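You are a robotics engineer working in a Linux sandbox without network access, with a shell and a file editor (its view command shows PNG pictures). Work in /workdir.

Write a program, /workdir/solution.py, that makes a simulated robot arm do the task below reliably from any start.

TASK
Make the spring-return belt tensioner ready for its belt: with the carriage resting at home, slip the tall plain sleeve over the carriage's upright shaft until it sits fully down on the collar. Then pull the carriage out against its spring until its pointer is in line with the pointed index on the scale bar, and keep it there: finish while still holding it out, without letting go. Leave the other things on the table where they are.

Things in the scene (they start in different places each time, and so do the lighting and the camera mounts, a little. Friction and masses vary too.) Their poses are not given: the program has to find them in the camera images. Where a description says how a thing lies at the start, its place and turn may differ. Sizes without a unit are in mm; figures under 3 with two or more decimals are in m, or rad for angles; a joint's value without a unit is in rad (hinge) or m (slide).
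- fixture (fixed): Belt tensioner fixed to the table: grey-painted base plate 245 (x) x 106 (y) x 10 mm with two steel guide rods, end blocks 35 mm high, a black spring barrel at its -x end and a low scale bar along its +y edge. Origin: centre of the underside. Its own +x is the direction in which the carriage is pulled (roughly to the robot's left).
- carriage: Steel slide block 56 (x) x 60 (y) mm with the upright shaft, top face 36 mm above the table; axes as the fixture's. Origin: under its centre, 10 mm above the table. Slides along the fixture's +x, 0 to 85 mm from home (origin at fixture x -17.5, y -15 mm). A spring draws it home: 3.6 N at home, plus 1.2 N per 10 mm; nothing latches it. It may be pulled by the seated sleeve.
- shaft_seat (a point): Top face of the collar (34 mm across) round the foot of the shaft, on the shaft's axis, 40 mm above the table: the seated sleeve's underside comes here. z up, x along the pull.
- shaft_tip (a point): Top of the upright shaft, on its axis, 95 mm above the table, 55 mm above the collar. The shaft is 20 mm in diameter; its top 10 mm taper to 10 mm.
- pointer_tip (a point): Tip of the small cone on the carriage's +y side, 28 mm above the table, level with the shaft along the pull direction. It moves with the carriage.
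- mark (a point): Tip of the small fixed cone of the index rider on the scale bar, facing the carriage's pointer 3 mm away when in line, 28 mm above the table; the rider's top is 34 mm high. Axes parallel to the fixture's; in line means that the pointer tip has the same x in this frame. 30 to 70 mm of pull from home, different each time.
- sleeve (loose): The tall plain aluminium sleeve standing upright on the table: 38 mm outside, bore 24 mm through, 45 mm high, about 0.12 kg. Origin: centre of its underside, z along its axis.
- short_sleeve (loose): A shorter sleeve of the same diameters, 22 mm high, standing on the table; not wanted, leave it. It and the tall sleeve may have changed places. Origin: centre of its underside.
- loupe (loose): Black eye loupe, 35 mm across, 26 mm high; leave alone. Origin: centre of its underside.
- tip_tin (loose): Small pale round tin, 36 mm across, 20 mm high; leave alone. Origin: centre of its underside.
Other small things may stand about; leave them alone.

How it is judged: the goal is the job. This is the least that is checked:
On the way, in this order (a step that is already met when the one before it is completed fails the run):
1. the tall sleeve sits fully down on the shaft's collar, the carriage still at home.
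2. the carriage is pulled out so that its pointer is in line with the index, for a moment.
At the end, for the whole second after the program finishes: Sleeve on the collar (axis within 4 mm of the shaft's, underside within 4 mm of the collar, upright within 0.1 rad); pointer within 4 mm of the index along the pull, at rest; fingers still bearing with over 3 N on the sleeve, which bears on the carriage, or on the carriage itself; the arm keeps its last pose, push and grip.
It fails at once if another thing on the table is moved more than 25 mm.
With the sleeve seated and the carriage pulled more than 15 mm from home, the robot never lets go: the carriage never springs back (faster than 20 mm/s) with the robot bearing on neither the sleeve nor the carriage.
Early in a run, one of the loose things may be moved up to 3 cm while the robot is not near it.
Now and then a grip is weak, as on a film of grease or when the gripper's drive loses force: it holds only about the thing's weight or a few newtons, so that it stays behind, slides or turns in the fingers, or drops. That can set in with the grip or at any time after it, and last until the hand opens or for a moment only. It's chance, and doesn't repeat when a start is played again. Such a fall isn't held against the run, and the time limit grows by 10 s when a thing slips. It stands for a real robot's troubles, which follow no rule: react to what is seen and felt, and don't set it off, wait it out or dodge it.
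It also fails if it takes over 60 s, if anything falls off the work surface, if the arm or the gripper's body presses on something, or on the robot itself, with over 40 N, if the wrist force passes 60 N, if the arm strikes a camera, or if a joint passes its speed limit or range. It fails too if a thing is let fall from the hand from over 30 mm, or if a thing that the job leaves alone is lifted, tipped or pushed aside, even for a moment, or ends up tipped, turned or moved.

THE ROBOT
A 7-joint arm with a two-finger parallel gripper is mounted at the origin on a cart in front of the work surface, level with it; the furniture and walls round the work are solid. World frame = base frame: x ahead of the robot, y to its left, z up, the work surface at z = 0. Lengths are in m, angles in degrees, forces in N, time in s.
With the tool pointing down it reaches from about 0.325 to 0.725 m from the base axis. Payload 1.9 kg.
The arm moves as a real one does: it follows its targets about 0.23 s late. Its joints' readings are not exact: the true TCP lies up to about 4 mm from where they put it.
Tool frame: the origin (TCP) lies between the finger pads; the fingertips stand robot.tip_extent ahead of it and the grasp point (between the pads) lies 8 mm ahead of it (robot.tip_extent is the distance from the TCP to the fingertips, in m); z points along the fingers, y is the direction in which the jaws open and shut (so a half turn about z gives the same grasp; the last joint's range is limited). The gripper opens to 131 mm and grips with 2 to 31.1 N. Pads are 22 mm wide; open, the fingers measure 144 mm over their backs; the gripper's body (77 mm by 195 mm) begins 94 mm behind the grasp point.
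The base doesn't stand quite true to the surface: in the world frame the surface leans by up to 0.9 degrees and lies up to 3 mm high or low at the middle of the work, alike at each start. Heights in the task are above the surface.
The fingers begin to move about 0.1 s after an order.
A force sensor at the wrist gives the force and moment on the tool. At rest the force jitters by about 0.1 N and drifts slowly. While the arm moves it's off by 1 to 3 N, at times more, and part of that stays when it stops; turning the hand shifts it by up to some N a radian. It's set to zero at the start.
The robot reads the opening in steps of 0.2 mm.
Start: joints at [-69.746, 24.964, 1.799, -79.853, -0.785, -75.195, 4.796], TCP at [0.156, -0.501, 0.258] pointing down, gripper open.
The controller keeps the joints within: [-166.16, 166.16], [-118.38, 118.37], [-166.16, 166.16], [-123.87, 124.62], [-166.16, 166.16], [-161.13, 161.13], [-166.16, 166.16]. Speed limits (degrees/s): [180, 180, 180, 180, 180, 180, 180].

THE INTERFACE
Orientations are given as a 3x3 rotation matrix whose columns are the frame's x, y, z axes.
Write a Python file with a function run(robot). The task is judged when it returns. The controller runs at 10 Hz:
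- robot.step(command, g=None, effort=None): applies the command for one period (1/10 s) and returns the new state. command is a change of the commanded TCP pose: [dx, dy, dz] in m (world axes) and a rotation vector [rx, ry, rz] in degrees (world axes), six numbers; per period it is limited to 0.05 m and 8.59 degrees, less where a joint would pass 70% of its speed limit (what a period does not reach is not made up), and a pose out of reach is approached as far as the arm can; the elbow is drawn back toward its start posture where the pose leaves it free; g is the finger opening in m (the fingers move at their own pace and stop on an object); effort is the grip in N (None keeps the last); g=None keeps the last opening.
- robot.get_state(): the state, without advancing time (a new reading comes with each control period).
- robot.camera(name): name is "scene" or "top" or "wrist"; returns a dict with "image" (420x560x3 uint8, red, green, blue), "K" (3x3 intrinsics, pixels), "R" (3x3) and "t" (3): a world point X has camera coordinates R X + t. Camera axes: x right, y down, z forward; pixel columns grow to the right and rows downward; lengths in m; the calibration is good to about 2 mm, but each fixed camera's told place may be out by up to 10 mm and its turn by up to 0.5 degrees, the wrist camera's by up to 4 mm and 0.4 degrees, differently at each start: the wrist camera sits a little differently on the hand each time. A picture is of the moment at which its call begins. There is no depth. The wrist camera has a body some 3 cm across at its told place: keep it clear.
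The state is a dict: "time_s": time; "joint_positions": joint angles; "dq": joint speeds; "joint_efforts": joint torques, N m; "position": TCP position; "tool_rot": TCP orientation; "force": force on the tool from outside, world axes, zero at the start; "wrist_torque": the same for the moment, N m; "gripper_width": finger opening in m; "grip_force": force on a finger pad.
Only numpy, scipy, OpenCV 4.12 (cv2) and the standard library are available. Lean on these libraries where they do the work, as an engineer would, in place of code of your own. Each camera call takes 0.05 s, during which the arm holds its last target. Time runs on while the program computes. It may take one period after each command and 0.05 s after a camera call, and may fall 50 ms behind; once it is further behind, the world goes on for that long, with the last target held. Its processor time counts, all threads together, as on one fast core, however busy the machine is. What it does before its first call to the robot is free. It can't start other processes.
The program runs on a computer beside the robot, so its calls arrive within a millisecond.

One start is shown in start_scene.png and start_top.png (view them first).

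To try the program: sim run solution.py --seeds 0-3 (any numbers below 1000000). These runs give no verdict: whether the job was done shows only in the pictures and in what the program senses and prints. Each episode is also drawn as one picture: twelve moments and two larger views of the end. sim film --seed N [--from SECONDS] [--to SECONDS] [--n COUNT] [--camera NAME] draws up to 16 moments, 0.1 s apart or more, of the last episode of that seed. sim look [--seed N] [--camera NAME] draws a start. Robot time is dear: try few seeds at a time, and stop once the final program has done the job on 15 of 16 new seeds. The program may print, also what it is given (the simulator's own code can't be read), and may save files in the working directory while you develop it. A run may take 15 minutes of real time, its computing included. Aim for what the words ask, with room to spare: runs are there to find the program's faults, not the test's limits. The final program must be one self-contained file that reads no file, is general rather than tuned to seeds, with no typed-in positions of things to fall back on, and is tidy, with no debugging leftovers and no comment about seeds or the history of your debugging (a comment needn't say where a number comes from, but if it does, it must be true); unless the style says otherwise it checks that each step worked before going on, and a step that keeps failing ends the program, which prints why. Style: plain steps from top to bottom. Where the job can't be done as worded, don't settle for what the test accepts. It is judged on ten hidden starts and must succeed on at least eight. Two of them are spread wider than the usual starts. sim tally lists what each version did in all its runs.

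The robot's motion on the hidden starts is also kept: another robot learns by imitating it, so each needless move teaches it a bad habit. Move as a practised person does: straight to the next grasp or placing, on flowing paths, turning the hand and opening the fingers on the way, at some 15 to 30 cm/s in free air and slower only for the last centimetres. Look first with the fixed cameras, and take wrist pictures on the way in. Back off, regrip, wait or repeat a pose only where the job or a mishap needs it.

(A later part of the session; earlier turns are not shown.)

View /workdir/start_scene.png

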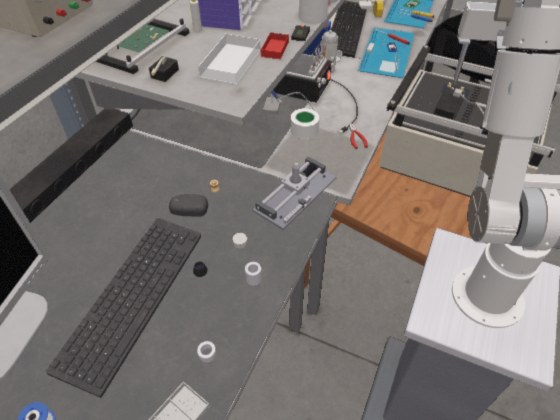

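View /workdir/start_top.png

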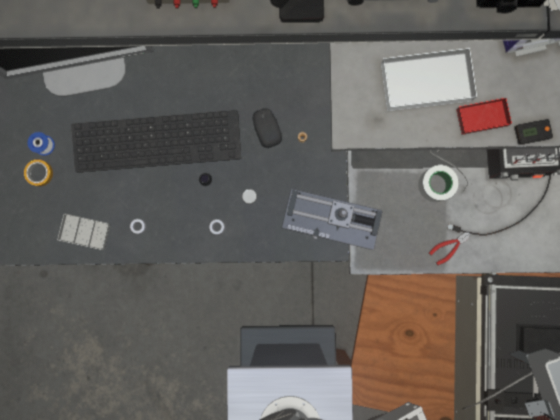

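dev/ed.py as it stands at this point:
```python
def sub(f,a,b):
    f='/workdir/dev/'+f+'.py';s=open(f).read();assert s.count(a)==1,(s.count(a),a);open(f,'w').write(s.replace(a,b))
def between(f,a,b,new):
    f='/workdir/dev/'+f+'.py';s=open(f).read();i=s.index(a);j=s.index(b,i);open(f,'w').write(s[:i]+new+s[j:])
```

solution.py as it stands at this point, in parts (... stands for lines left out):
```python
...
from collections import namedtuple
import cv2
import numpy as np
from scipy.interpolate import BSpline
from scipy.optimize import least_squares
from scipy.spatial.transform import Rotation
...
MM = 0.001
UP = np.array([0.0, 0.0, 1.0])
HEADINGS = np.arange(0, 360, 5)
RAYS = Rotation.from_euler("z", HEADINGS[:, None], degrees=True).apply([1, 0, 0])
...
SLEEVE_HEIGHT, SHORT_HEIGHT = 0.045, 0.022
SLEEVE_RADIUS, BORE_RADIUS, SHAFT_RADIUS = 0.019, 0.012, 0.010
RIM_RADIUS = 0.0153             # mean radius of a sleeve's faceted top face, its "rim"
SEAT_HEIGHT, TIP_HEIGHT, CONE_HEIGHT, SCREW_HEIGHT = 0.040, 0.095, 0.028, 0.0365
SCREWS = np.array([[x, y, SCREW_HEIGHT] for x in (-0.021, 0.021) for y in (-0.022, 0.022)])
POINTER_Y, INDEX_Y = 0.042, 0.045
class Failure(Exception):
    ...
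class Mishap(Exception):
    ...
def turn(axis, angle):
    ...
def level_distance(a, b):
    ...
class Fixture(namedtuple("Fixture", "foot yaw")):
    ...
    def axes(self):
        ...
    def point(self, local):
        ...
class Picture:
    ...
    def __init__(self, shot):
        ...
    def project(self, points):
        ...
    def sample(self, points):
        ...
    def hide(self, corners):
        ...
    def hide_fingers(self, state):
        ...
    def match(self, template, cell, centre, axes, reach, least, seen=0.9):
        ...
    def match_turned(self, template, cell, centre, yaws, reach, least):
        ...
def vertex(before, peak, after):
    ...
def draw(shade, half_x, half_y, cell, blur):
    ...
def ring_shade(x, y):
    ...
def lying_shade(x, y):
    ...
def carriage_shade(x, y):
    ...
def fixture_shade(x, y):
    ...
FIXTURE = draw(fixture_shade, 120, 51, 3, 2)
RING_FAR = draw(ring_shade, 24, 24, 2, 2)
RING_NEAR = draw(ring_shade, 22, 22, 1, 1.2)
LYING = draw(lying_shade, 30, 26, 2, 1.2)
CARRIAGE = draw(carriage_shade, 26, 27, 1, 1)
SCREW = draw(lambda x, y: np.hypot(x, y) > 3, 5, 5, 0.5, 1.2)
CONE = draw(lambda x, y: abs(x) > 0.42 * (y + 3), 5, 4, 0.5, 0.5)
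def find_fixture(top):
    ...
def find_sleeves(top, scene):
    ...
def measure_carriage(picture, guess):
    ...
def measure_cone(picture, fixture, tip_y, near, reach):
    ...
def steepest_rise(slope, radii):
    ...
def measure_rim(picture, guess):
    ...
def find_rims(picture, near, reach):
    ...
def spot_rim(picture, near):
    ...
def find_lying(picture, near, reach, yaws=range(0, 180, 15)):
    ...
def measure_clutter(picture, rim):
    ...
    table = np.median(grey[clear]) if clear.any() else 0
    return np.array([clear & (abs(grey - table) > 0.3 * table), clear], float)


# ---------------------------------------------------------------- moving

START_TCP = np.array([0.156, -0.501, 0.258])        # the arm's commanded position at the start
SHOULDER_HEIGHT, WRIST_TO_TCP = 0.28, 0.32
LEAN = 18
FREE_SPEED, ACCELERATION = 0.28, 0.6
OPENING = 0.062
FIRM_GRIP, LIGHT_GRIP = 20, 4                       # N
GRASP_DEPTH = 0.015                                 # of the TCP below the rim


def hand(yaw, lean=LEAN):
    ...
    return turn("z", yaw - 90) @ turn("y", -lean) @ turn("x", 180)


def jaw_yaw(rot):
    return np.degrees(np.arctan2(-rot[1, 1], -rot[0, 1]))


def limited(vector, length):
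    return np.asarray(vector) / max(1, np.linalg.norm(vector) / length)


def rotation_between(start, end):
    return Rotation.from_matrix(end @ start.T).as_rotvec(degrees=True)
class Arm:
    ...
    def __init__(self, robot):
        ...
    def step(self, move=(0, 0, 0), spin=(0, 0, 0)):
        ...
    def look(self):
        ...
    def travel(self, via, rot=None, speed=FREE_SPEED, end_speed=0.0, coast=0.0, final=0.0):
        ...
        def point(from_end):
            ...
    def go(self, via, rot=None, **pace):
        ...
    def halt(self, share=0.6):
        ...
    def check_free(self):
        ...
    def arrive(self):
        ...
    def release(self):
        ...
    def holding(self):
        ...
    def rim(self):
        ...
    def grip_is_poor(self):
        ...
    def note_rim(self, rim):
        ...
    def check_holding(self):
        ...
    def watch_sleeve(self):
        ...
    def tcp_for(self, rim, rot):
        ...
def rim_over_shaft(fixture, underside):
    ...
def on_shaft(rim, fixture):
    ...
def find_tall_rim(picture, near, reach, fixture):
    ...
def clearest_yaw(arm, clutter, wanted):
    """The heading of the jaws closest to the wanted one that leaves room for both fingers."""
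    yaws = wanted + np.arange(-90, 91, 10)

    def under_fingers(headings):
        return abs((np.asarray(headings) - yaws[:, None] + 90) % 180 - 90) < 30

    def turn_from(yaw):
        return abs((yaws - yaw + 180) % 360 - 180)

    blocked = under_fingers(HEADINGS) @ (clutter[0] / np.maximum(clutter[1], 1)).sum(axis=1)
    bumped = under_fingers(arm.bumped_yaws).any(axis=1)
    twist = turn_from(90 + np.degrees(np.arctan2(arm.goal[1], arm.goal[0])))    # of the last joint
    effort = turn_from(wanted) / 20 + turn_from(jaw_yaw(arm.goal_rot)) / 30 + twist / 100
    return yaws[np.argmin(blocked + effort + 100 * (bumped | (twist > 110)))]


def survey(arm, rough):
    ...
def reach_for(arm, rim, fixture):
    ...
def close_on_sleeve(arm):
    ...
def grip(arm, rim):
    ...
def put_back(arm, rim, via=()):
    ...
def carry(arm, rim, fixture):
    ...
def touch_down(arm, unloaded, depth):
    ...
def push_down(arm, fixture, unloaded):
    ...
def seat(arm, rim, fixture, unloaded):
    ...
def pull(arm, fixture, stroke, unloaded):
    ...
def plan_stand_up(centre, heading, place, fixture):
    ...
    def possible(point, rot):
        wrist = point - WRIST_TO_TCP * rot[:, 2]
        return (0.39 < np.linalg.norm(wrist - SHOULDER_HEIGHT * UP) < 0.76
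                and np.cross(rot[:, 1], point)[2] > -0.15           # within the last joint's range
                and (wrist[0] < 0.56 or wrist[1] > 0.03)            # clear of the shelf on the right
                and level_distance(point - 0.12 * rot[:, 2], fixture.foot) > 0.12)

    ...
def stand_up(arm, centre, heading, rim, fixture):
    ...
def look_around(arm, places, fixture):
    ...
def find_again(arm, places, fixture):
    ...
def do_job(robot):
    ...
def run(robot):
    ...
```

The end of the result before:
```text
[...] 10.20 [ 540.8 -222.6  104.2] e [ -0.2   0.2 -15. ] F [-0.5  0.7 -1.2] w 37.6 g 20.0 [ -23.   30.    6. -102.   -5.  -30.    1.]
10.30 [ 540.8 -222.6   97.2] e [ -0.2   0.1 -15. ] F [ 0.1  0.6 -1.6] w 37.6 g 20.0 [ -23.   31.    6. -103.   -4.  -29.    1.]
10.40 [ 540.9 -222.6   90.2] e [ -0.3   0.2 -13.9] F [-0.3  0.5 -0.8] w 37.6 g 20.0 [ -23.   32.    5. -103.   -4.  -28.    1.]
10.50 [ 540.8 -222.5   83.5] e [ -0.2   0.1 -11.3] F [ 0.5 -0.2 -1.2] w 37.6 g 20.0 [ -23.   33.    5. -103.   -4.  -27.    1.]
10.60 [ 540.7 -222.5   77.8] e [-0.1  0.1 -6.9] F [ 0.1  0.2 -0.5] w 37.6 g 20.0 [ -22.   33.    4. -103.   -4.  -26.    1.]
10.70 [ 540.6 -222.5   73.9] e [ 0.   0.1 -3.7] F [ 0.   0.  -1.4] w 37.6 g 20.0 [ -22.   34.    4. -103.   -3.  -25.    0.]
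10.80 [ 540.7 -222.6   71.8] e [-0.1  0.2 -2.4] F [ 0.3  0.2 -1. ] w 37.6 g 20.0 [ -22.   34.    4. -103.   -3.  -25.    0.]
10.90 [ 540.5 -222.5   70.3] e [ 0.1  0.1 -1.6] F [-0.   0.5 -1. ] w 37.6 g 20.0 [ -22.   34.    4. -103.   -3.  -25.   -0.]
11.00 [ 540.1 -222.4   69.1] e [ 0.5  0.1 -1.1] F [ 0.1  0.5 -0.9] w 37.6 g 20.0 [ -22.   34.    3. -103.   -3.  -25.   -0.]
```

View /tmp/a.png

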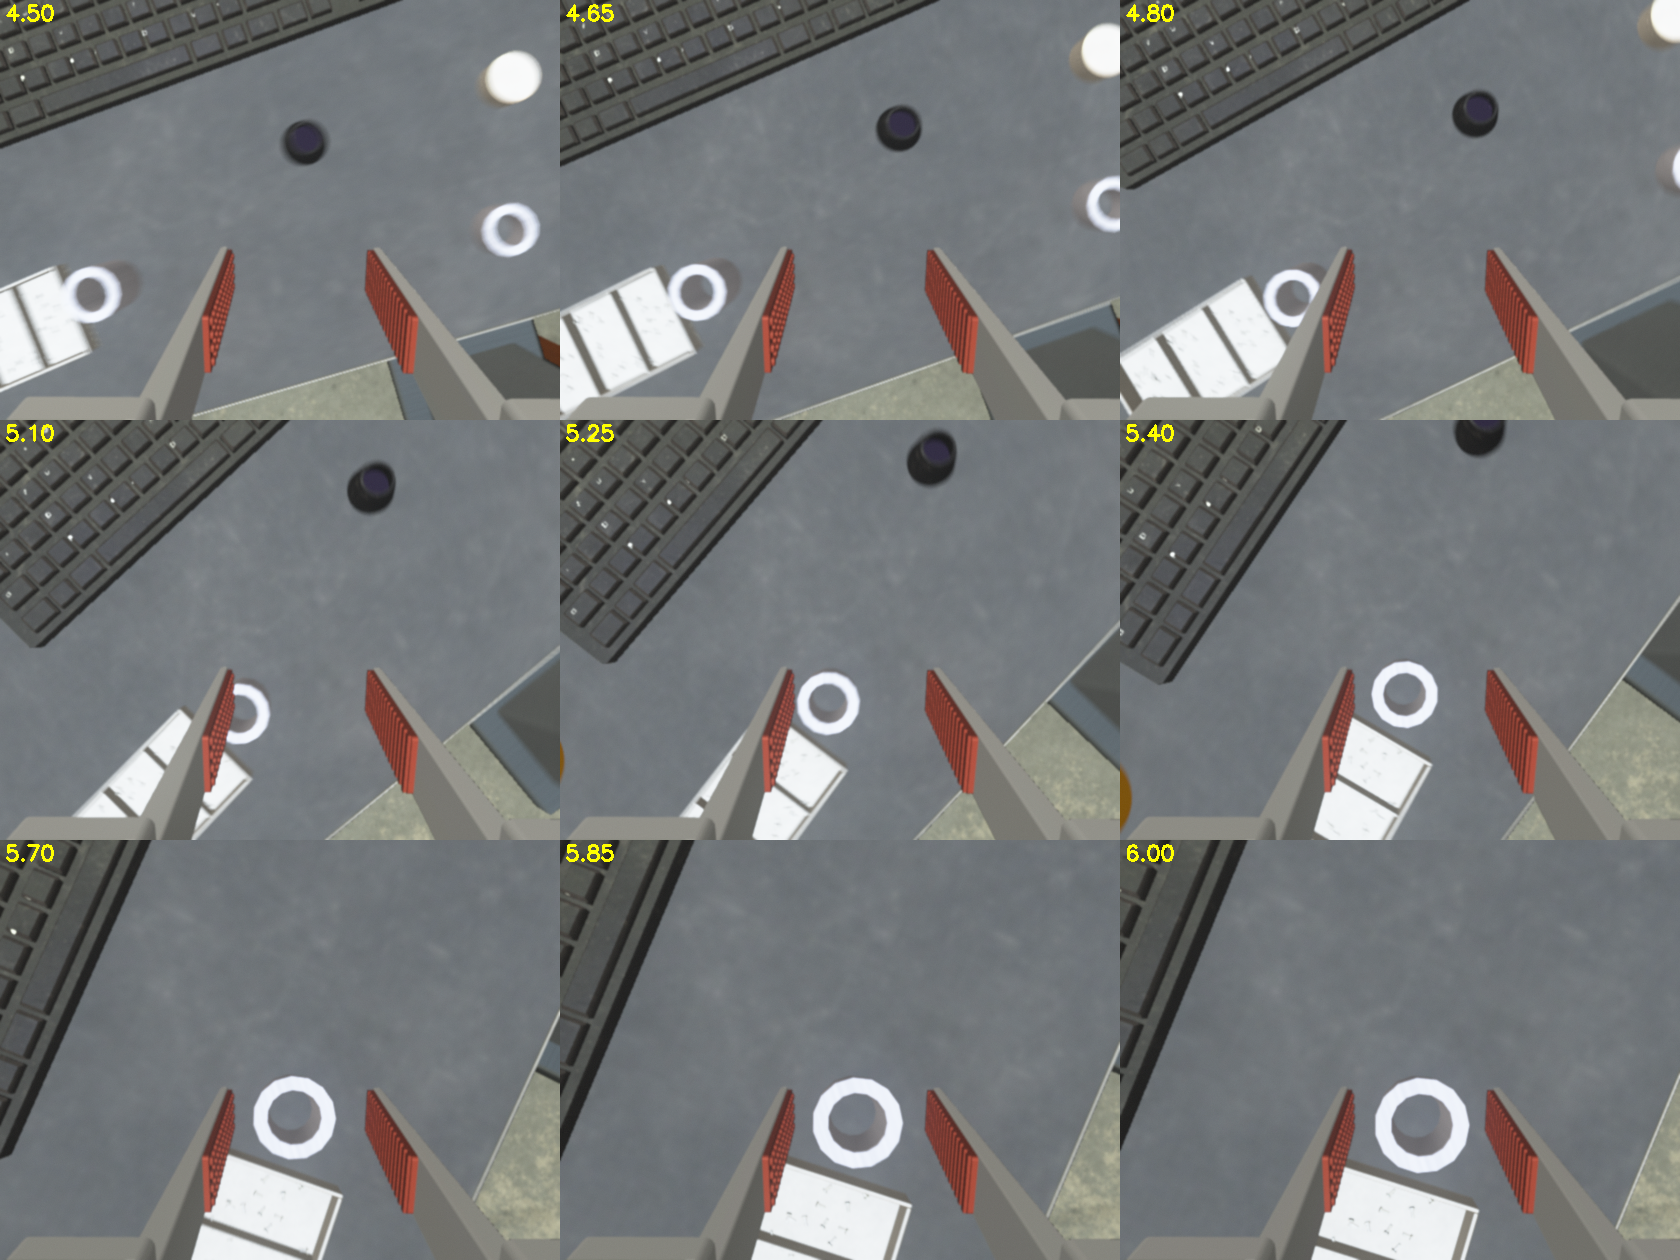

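```bash
cd /workdir/dev; python3 - <<'E'
from ed import *
sub('motion','''def limited''','''def stretch(tcp, rot):
    """Distance from the shoulder to the wrist."""
    return np.linalg.norm(tcp - WRIST_TO_TCP * rot[:, 2] - SHOULDER_HEIGHT * UP)


def limited''')
sub('motion','= 0.28, 0.32\n','= 0.28, 0.32\nLEAST_STRETCH, MOST_STRETCH = 0.39, 0.76\n')
sub('steps','0.39 < np.linalg.norm(wrist - SHOULDER_HEIGHT * UP) < 0.76','LEAST_STRETCH < stretch(point, rot) < MOST_STRETCH')
sub('steps','''    return yaws[np.argmin(blocked + effort + 100 * (bumped | (twist > 110)))]''','''    too_far = np.array([stretch(arm.goal, hand(yaw)) > MOST_STRETCH for yaw in yaws])
    return yaws[np.argmin(blocked + effort + 100 * (bumped | too_far | (twist > 110)))]''')
E
sh mk.sh; cd ..; sim run solution.py --seeds 104-107 | grep -v printed; sim run solution.py --seeds 108-111 | grep -v printed
```

```text
seed 104: ran (13.62 s, 0.07 s of it while the program computed)
  peaks (forces smoothed over 0.04 s; joint_speed as a share of its limit): {'wrist_N': 10.43, 'joint_speed': 0.3}
    Sleeve seated; holding the carriage 45.0 mm out, the pointer 0.4 mm from the index.
seed 105: ran (11.92 s, 0.07 s of it while the program computed)
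  peaks (forces smoothed over 0.04 s; joint_speed as a share of its limit): {'wrist_N': 9.6, 'joint_speed': 0.24}
    Sleeve seated; holding the carriage 45.6 mm out, the pointer 0.4 mm from the index.
seed 106: ran (12.89 s, 0.09 s of it while the program computed)
  peaks (forces smoothed over 0.04 s; joint_speed as a share of its limit): {'wrist_N': 12.24, 'joint_speed': 0.3}
    Sleeve seated; holding the carriage 68.4 mm out, the pointer 0.4 mm from the index.
seed 107: ran (12.68 s, 0.08 s of it while the program computed)
  peaks (forces smoothed over 0.04 s; joint_speed as a share of its limit): {'wrist_N': 9.92, 'joint_speed': 0.43}
    Sleeve seated; holding the carriage 49.5 mm out, the pointer 0.5 mm from the index.
seed 104 drawn, picture: /workdir/pics/film_41_104.png
seed 105 drawn, picture: /workdir/pics/film_41_105.png
seed 106 drawn, picture: /workdir/pics/film_41_106.png
seed 107 drawn, picture: /workdir/pics/film_41_107.png
4 run
seed 108: ran (11.3 s, 0.1 s of it while the program computed)
  peaks (forces smoothed over 0.04 s; joint_speed as a share of its limit): {'wrist_N': 8.94, 'joint_speed': 0.29}
    Sleeve seated; holding the carriage 39.4 mm out, the pointer 0.2 mm from the index.
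seed 109: ran (12.24 s, 0.09 s of it while the program computed)
  peaks (forces smoothed over 0.04 s; joint_speed as a share of its limit): {'wrist_N': 10.79, 'joint_speed': 0.24}
    Sleeve seated; holding the carriage 53.6 mm out, the pointer 0.3 mm from the index.
seed 110: ran (13.67 s, 0.12 s of it while the program computed)
  peaks (forces smoothed over 0.04 s; joint_speed as a share of its limit): {'wrist_N': 8.74, 'joint_speed': 0.27}
    Mishap at 5.8 s: the grip gave way as the sleeve was lifted.
    Sleeve seated; holding the carriage 39.3 mm out, the pointer 0.4 mm from the index.
seed 111: ran (13.16 s, 0.11 s of it while the program computed)
  peaks (forces smoothed over 0.04 s; joint_speed as a share of its limit): {'wrist_N': 11.26, 'joint_speed': 0.28}
    Sleeve seated; holding the carriage 60.7 mm out, the pointer 0.4 mm from the index.
seed 108 drawn, picture: /workdir/pics/film_45_108.png
seed 109 drawn, picture: /workdir/pics/film_45_109.png
seed 110 drawn, picture: /workdir/pics/film_45_110.png
seed 111 drawn, picture: /workdir/pics/film_45_111.png
4 run
```

```bash
cd /workdir; sim run solution.py --seeds 112-115 | grep -v 'printed\|drawn'; sim run solution.py --seeds 116-119 | grep -v 'printed\|drawn'; python3 - <<'E'
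import cv2,glob,numpy as np
F=[cv2.imread(glob.glob(f'pics/film_*_{s}.png')[0]) for s in range(104,120)]
w=[cv2.resize(f[860:,130:530],(440,290)) for f in F]
cv2.imwrite('/tmp/a.png',np.vstack([np.hstack(w[i:i+4]) for i in range(0,16,4)]))
w=[cv2.resize(np.hstack([f[80:225,60:180],f[530:675,960:1080]]),None,fx=2,fy=2) for f in F]
cv2.imwrite('/tmp/b.png',np.vstack([np.hstack(w[i:i+4]) for i in range(0,16,4)]))
E
```

View /tmp/a.png

View /tmp/b.png

```text
seed 112: ran (12.12 s, 0.07 s of it while the program computed)
  peaks (forces smoothed over 0.04 s; joint_speed as a share of its limit): {'wrist_N': 11.09, 'joint_speed': 0.38}
    Sleeve seated; holding the carriage 32.9 mm out, the pointer 0.4 mm from the index.
seed 113: ran (13.17 s, 0.07 s of it while the program computed)
  peaks (forces smoothed over 0.04 s; joint_speed as a share of its limit): {'wrist_N': 11.66, 'joint_speed': 0.31}
    Sleeve seated; holding the carriage 48.3 mm out, the pointer 0.4 mm from the index.
seed 114: ran (13.77 s, 0.07 s of it while the program computed)
  peaks (forces smoothed over 0.04 s; joint_speed as a share of its limit): {'wrist_N': 10.87, 'joint_speed': 0.4}
    Mishap at 5.8 s: the grip gave way as the sleeve was lifted.
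    Sleeve seated; holding the carriage 54.1 mm out, the pointer 0.4 mm from the index.
seed 115: ran (11.97 s, 0.07 s of it while the program computed)
  peaks (forces smoothed over 0.04 s; joint_speed as a share of its limit): {'wrist_N': 8.11, 'joint_speed': 0.31}
    Sleeve seated; holding the carriage 29.9 mm out, the pointer 0.0 mm from the index.
4 run
seed 116: ran (11.55 s, 0.1 s of it while the program computed)
  peaks (forces smoothed over 0.04 s; joint_speed as a share of its limit): {'wrist_N': 10.14, 'joint_speed': 0.25}
    Sleeve seated; holding the carriage 50.1 mm out, the pointer 0.2 mm from the index.
seed 117: ran (17.95 s, 0.1 s of it while the program computed)
  peaks (forces smoothed over 0.04 s; joint_speed as a share of its limit): {'wrist_N': 11.28, 'joint_speed': 0.28}
    Mishap at 6.8 s: the grip gave way as the sleeve was lifted.
    Mishap at 8.9 s: the grip gave way as the sleeve was lifted.
    Sleeve seated; holding the carriage 50.7 mm out, the pointer 0.4 mm from the index.
seed 118: ran (12.1 s, 0.1 s of it while the program computed)
  peaks (forces smoothed over 0.04 s; joint_speed as a share of its limit): {'wrist_N': 11.32, 'joint_speed': 0.24}
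    Sleeve seated; holding the carriage 51.2 mm out, the pointer 0.3 mm from the index.
seed 119: ran (12.09 s, 0.09 s of it while the program computed)
  peaks (forces smoothed over 0.04 s; joint_speed as a share of its limit): {'wrist_N': 11.73, 'joint_speed': 0.3}
    Sleeve seated; holding the carriage 60.1 mm out, the pointer 0.5 mm from the index.
4 run
```

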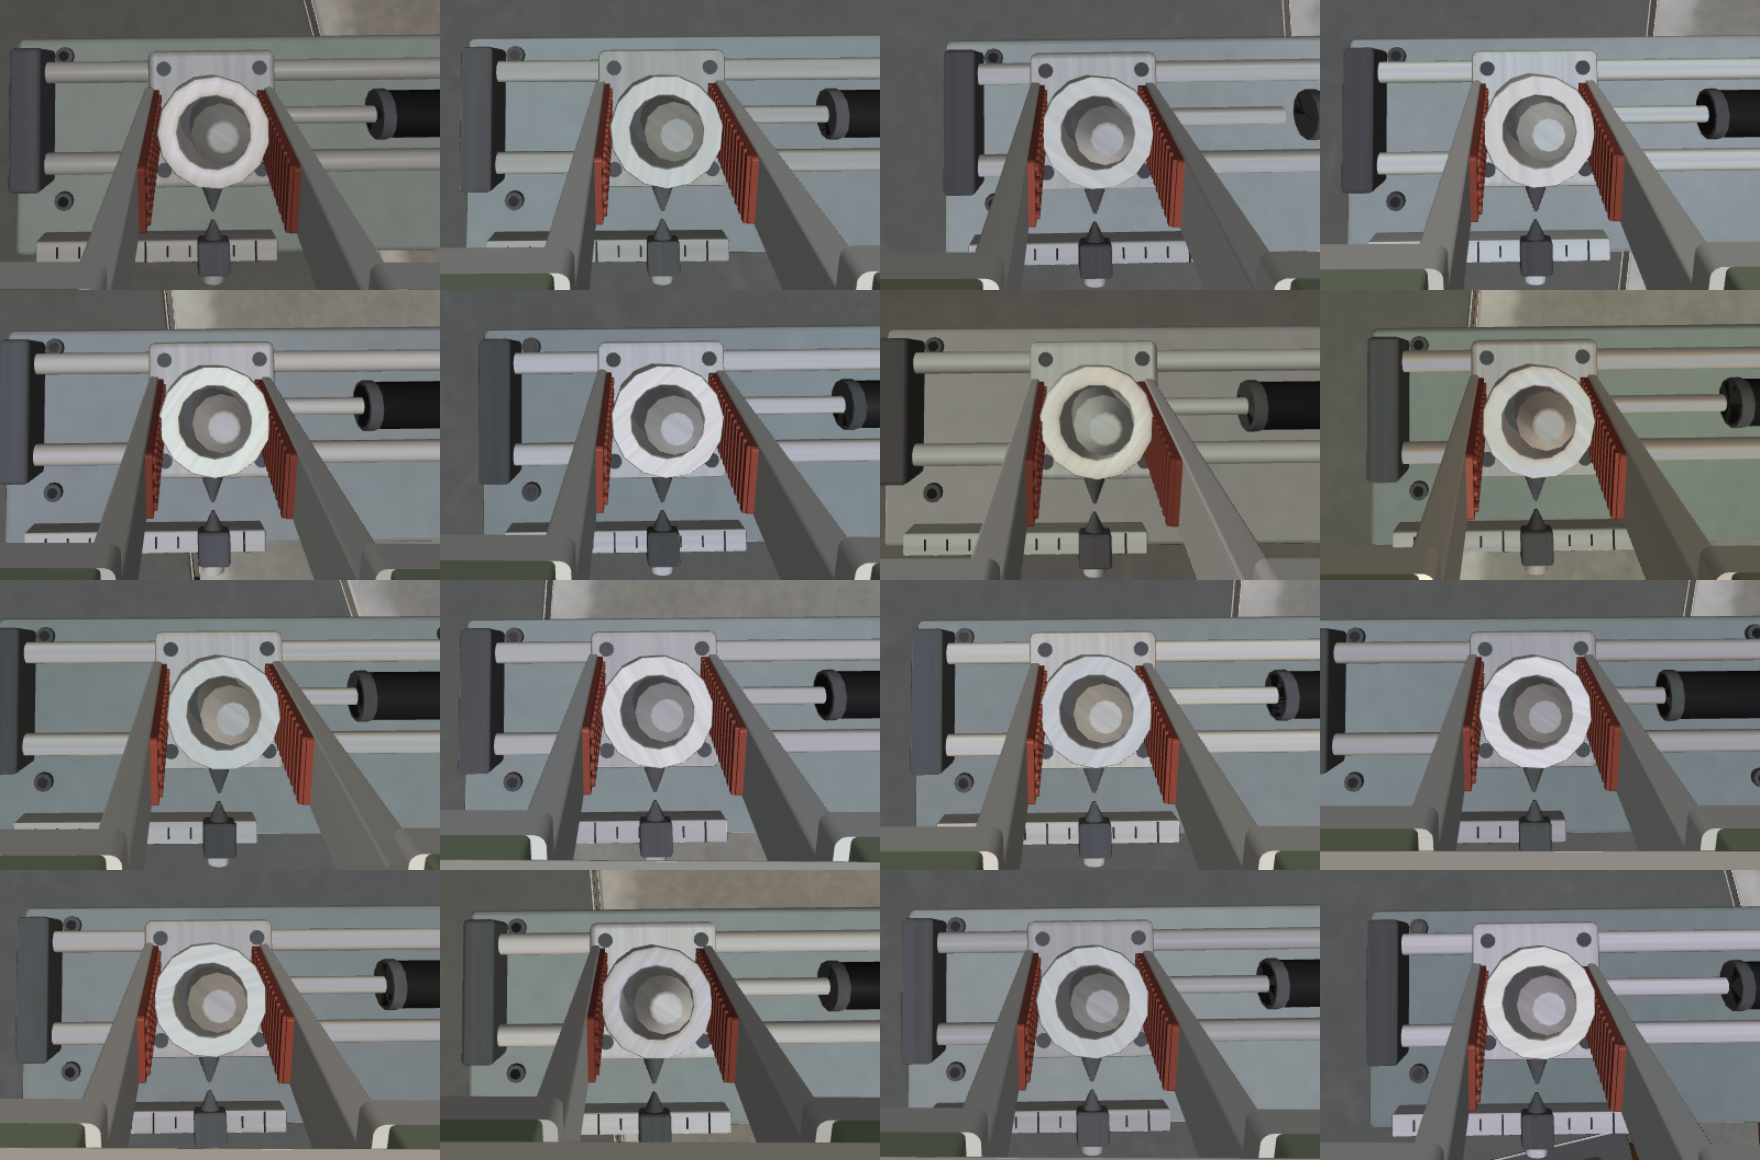

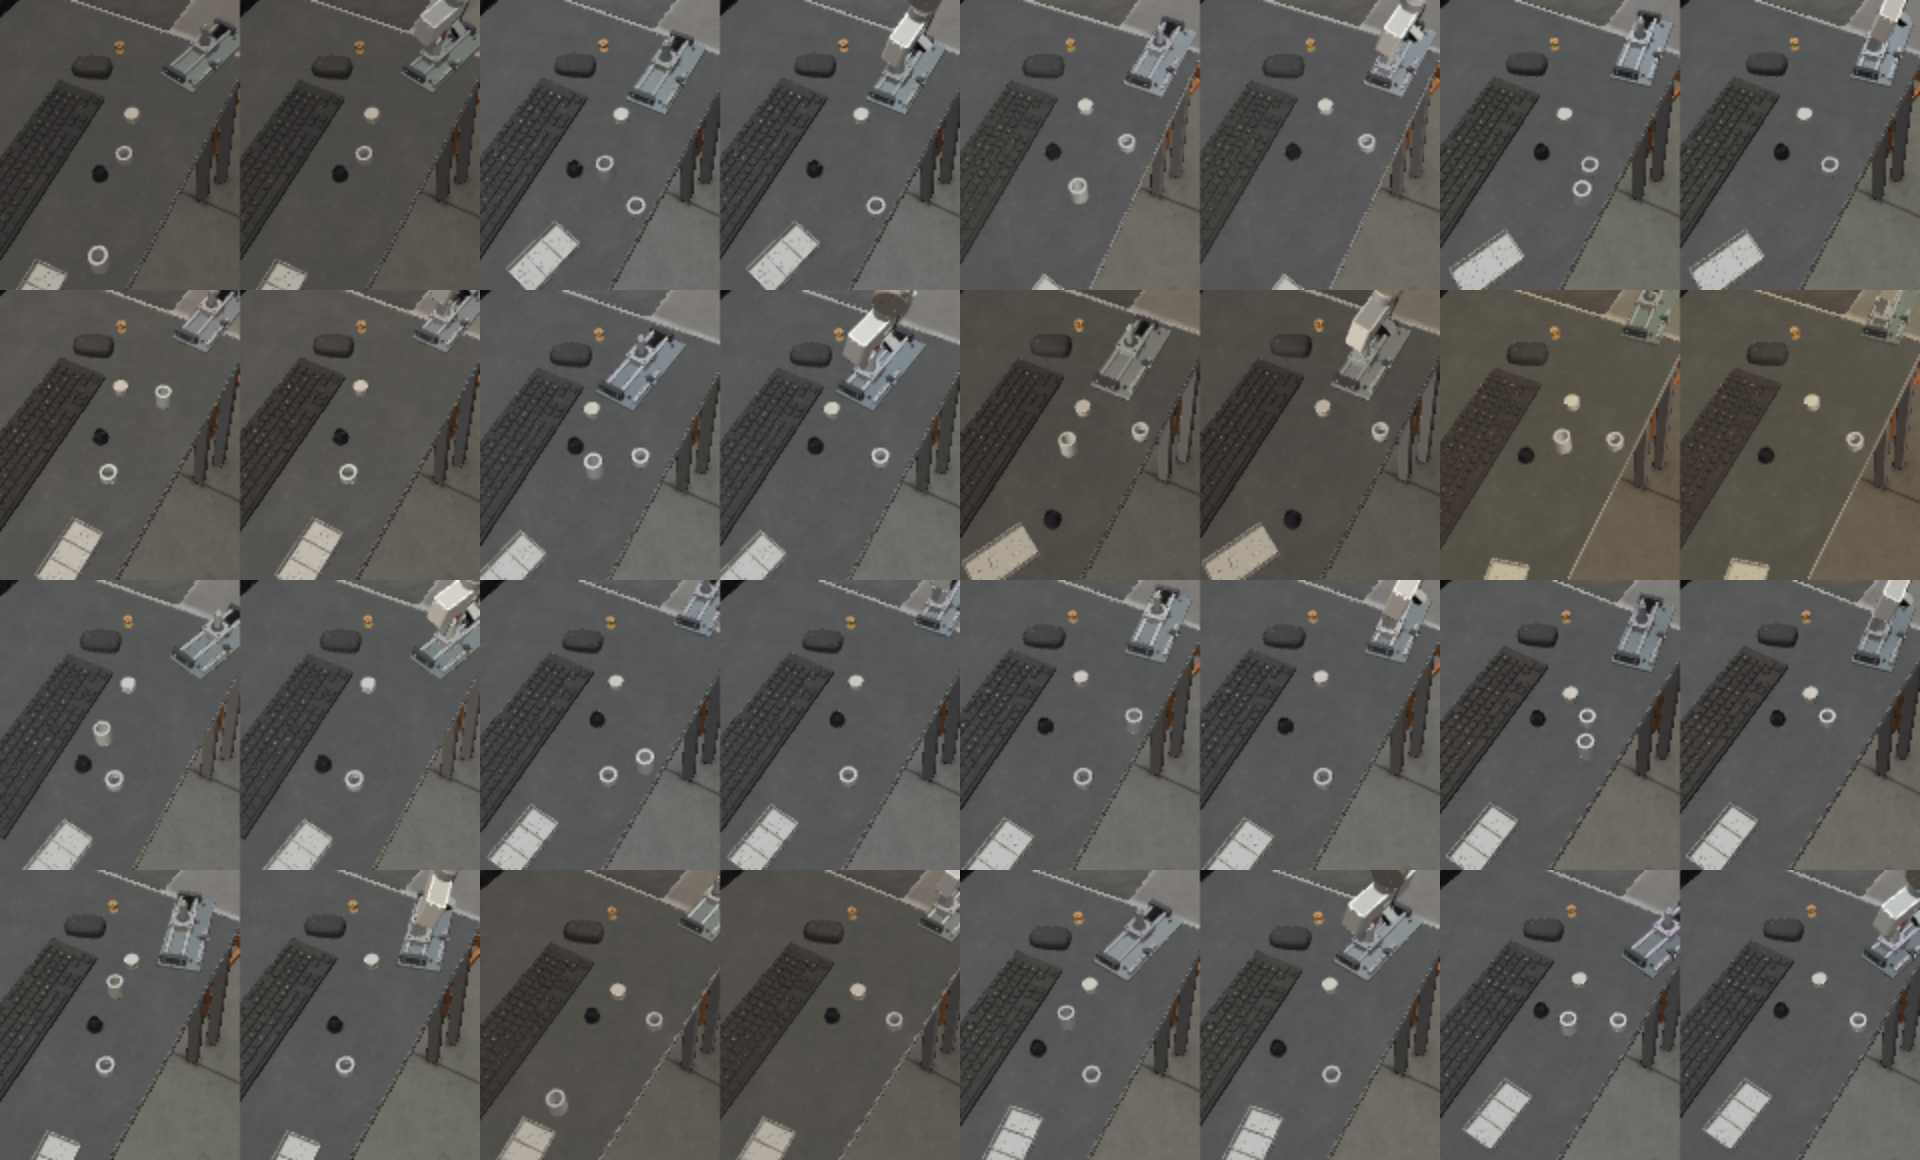

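```bash
cd /workdir; sim tally; grep -n -i "seed\|debug\|open(\|pickle\|print" solution.py; wc -l solution.py; sed -n 1,32p solution.py; rm -rf data __pycache__
```

```text
versions 1-2: 2 runs
version 3, dev/try.py: 1 runs, on seeds 0; peak wrist force 17 N, highest fall 0 mm, largest shift of a thing to be left alone 0 mm
version 4, dev/try.py: 4 runs, on seeds 1-4; peak wrist force 4 N, highest fall 0 mm, largest shift of a thing to be left alone 0 mm
version 5, dev/try.py: 8 runs, on seeds 1-8; peak wrist force 12 N, highest fall 0 mm, largest shift of a thing to be left alone 0 mm
version 6, dev/try.py: 4 runs, on seeds 9-12; peak wrist force 19 N, highest fall 68 mm, largest shift of a thing to be left alone 0 mm
version 7, dev/try.py: 4 runs, on seeds 13-16; peak wrist force 60 N, highest fall 580 mm, largest shift of a thing to be left alone 0 mm
version 8, dev/try.py: 4 runs, on seeds 7,16-18; peak wrist force 45 N, highest fall 24 mm, largest shift of a thing to be left alone 0 mm
version 9, dev/try.py: 2 runs, on seeds 7,16; peak wrist force 41 N, highest fall 80 mm, largest shift of a thing to be left alone 0 mm
version 10, dev/try.py: 1 runs, on seeds 16; peak wrist force 13 N, highest fall 70 mm, largest shift of a thing to be left alone 0 mm
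version 11, dev/try.py: 2 runs, on seeds 16,100; peak wrist force 27 N, highest fall 53 mm, largest shift of a thing to be left alone 0 mm
version 12, solution.py: 4 runs, on seeds 100-103; peak wrist force 26 N, highest fall 0 mm, largest shift of a thing to be left alone 0 mm
version 13, dev/try.py: 1 runs, on seeds 100; peak wrist force 12 N, highest fall 0 mm, largest shift of a thing to be left alone 0 mm
version 14, solution.py as it stands: 16 runs, on seeds 104-119; peak wrist force 12 N, highest fall 0 mm, largest shift of a thing to be left alone 0 mm
746:            print(f"Mishap at {arm.state['time_s']:.1f} s: {mishap}.")
751:    print(f"Sleeve seated; holding the carriage {stroke / MM:.1f} mm out, "
759:        print(f"Stopped: {failure}.")
759 solution.py
"""Slip the tall sleeve over the tensioner's shaft, pull the carriage to the index and hold it.

The jaws close along the pull, so a finger pushes the sleeve and the spring is not held by
friction. The hand leans about the jaw axis, so the wrist camera sees the pointer and the index
past the held sleeve. Lengths are in m and angles in degrees unless marked mm.
"""
from collections import namedtuple

import cv2
import numpy as np
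from scipy.interpolate import BSpline
from scipy.optimize import least_squares
from scipy.spatial.transform import Rotation

cv2.setNumThreads(1)

MM = 0.001
UP = np.array([0.0, 0.0, 1.0])
HEADINGS = np.arange(0, 360, 5)
RAYS = Rotation.from_euler("z", HEADINGS[:, None], degrees=True).apply([1, 0, 0])

# The parts. Heights are above the table; x and y are from the shaft, in the fixture's axes.
SLEEVE_HEIGHT, SHORT_HEIGHT = 0.045, 0.022
SLEEVE_RADIUS, BORE_RADIUS, SHAFT_RADIUS = 0.019, 0.012, 0.010
RIM_RADIUS = 0.0153             # mean radius of a sleeve's faceted top face, its "rim"
SEAT_HEIGHT, TIP_HEIGHT, CONE_HEIGHT, SCREW_HEIGHT = 0.040, 0.095, 0.028, 0.0365
SCREWS = np.array([[x, y, SCREW_HEIGHT] for x in (-0.021, 0.021) for y in (-0.022, 0.022)])
POINTER_Y, INDEX_Y = 0.042, 0.045


class Failure(Exception):
    """A step that cannot be completed."""
```

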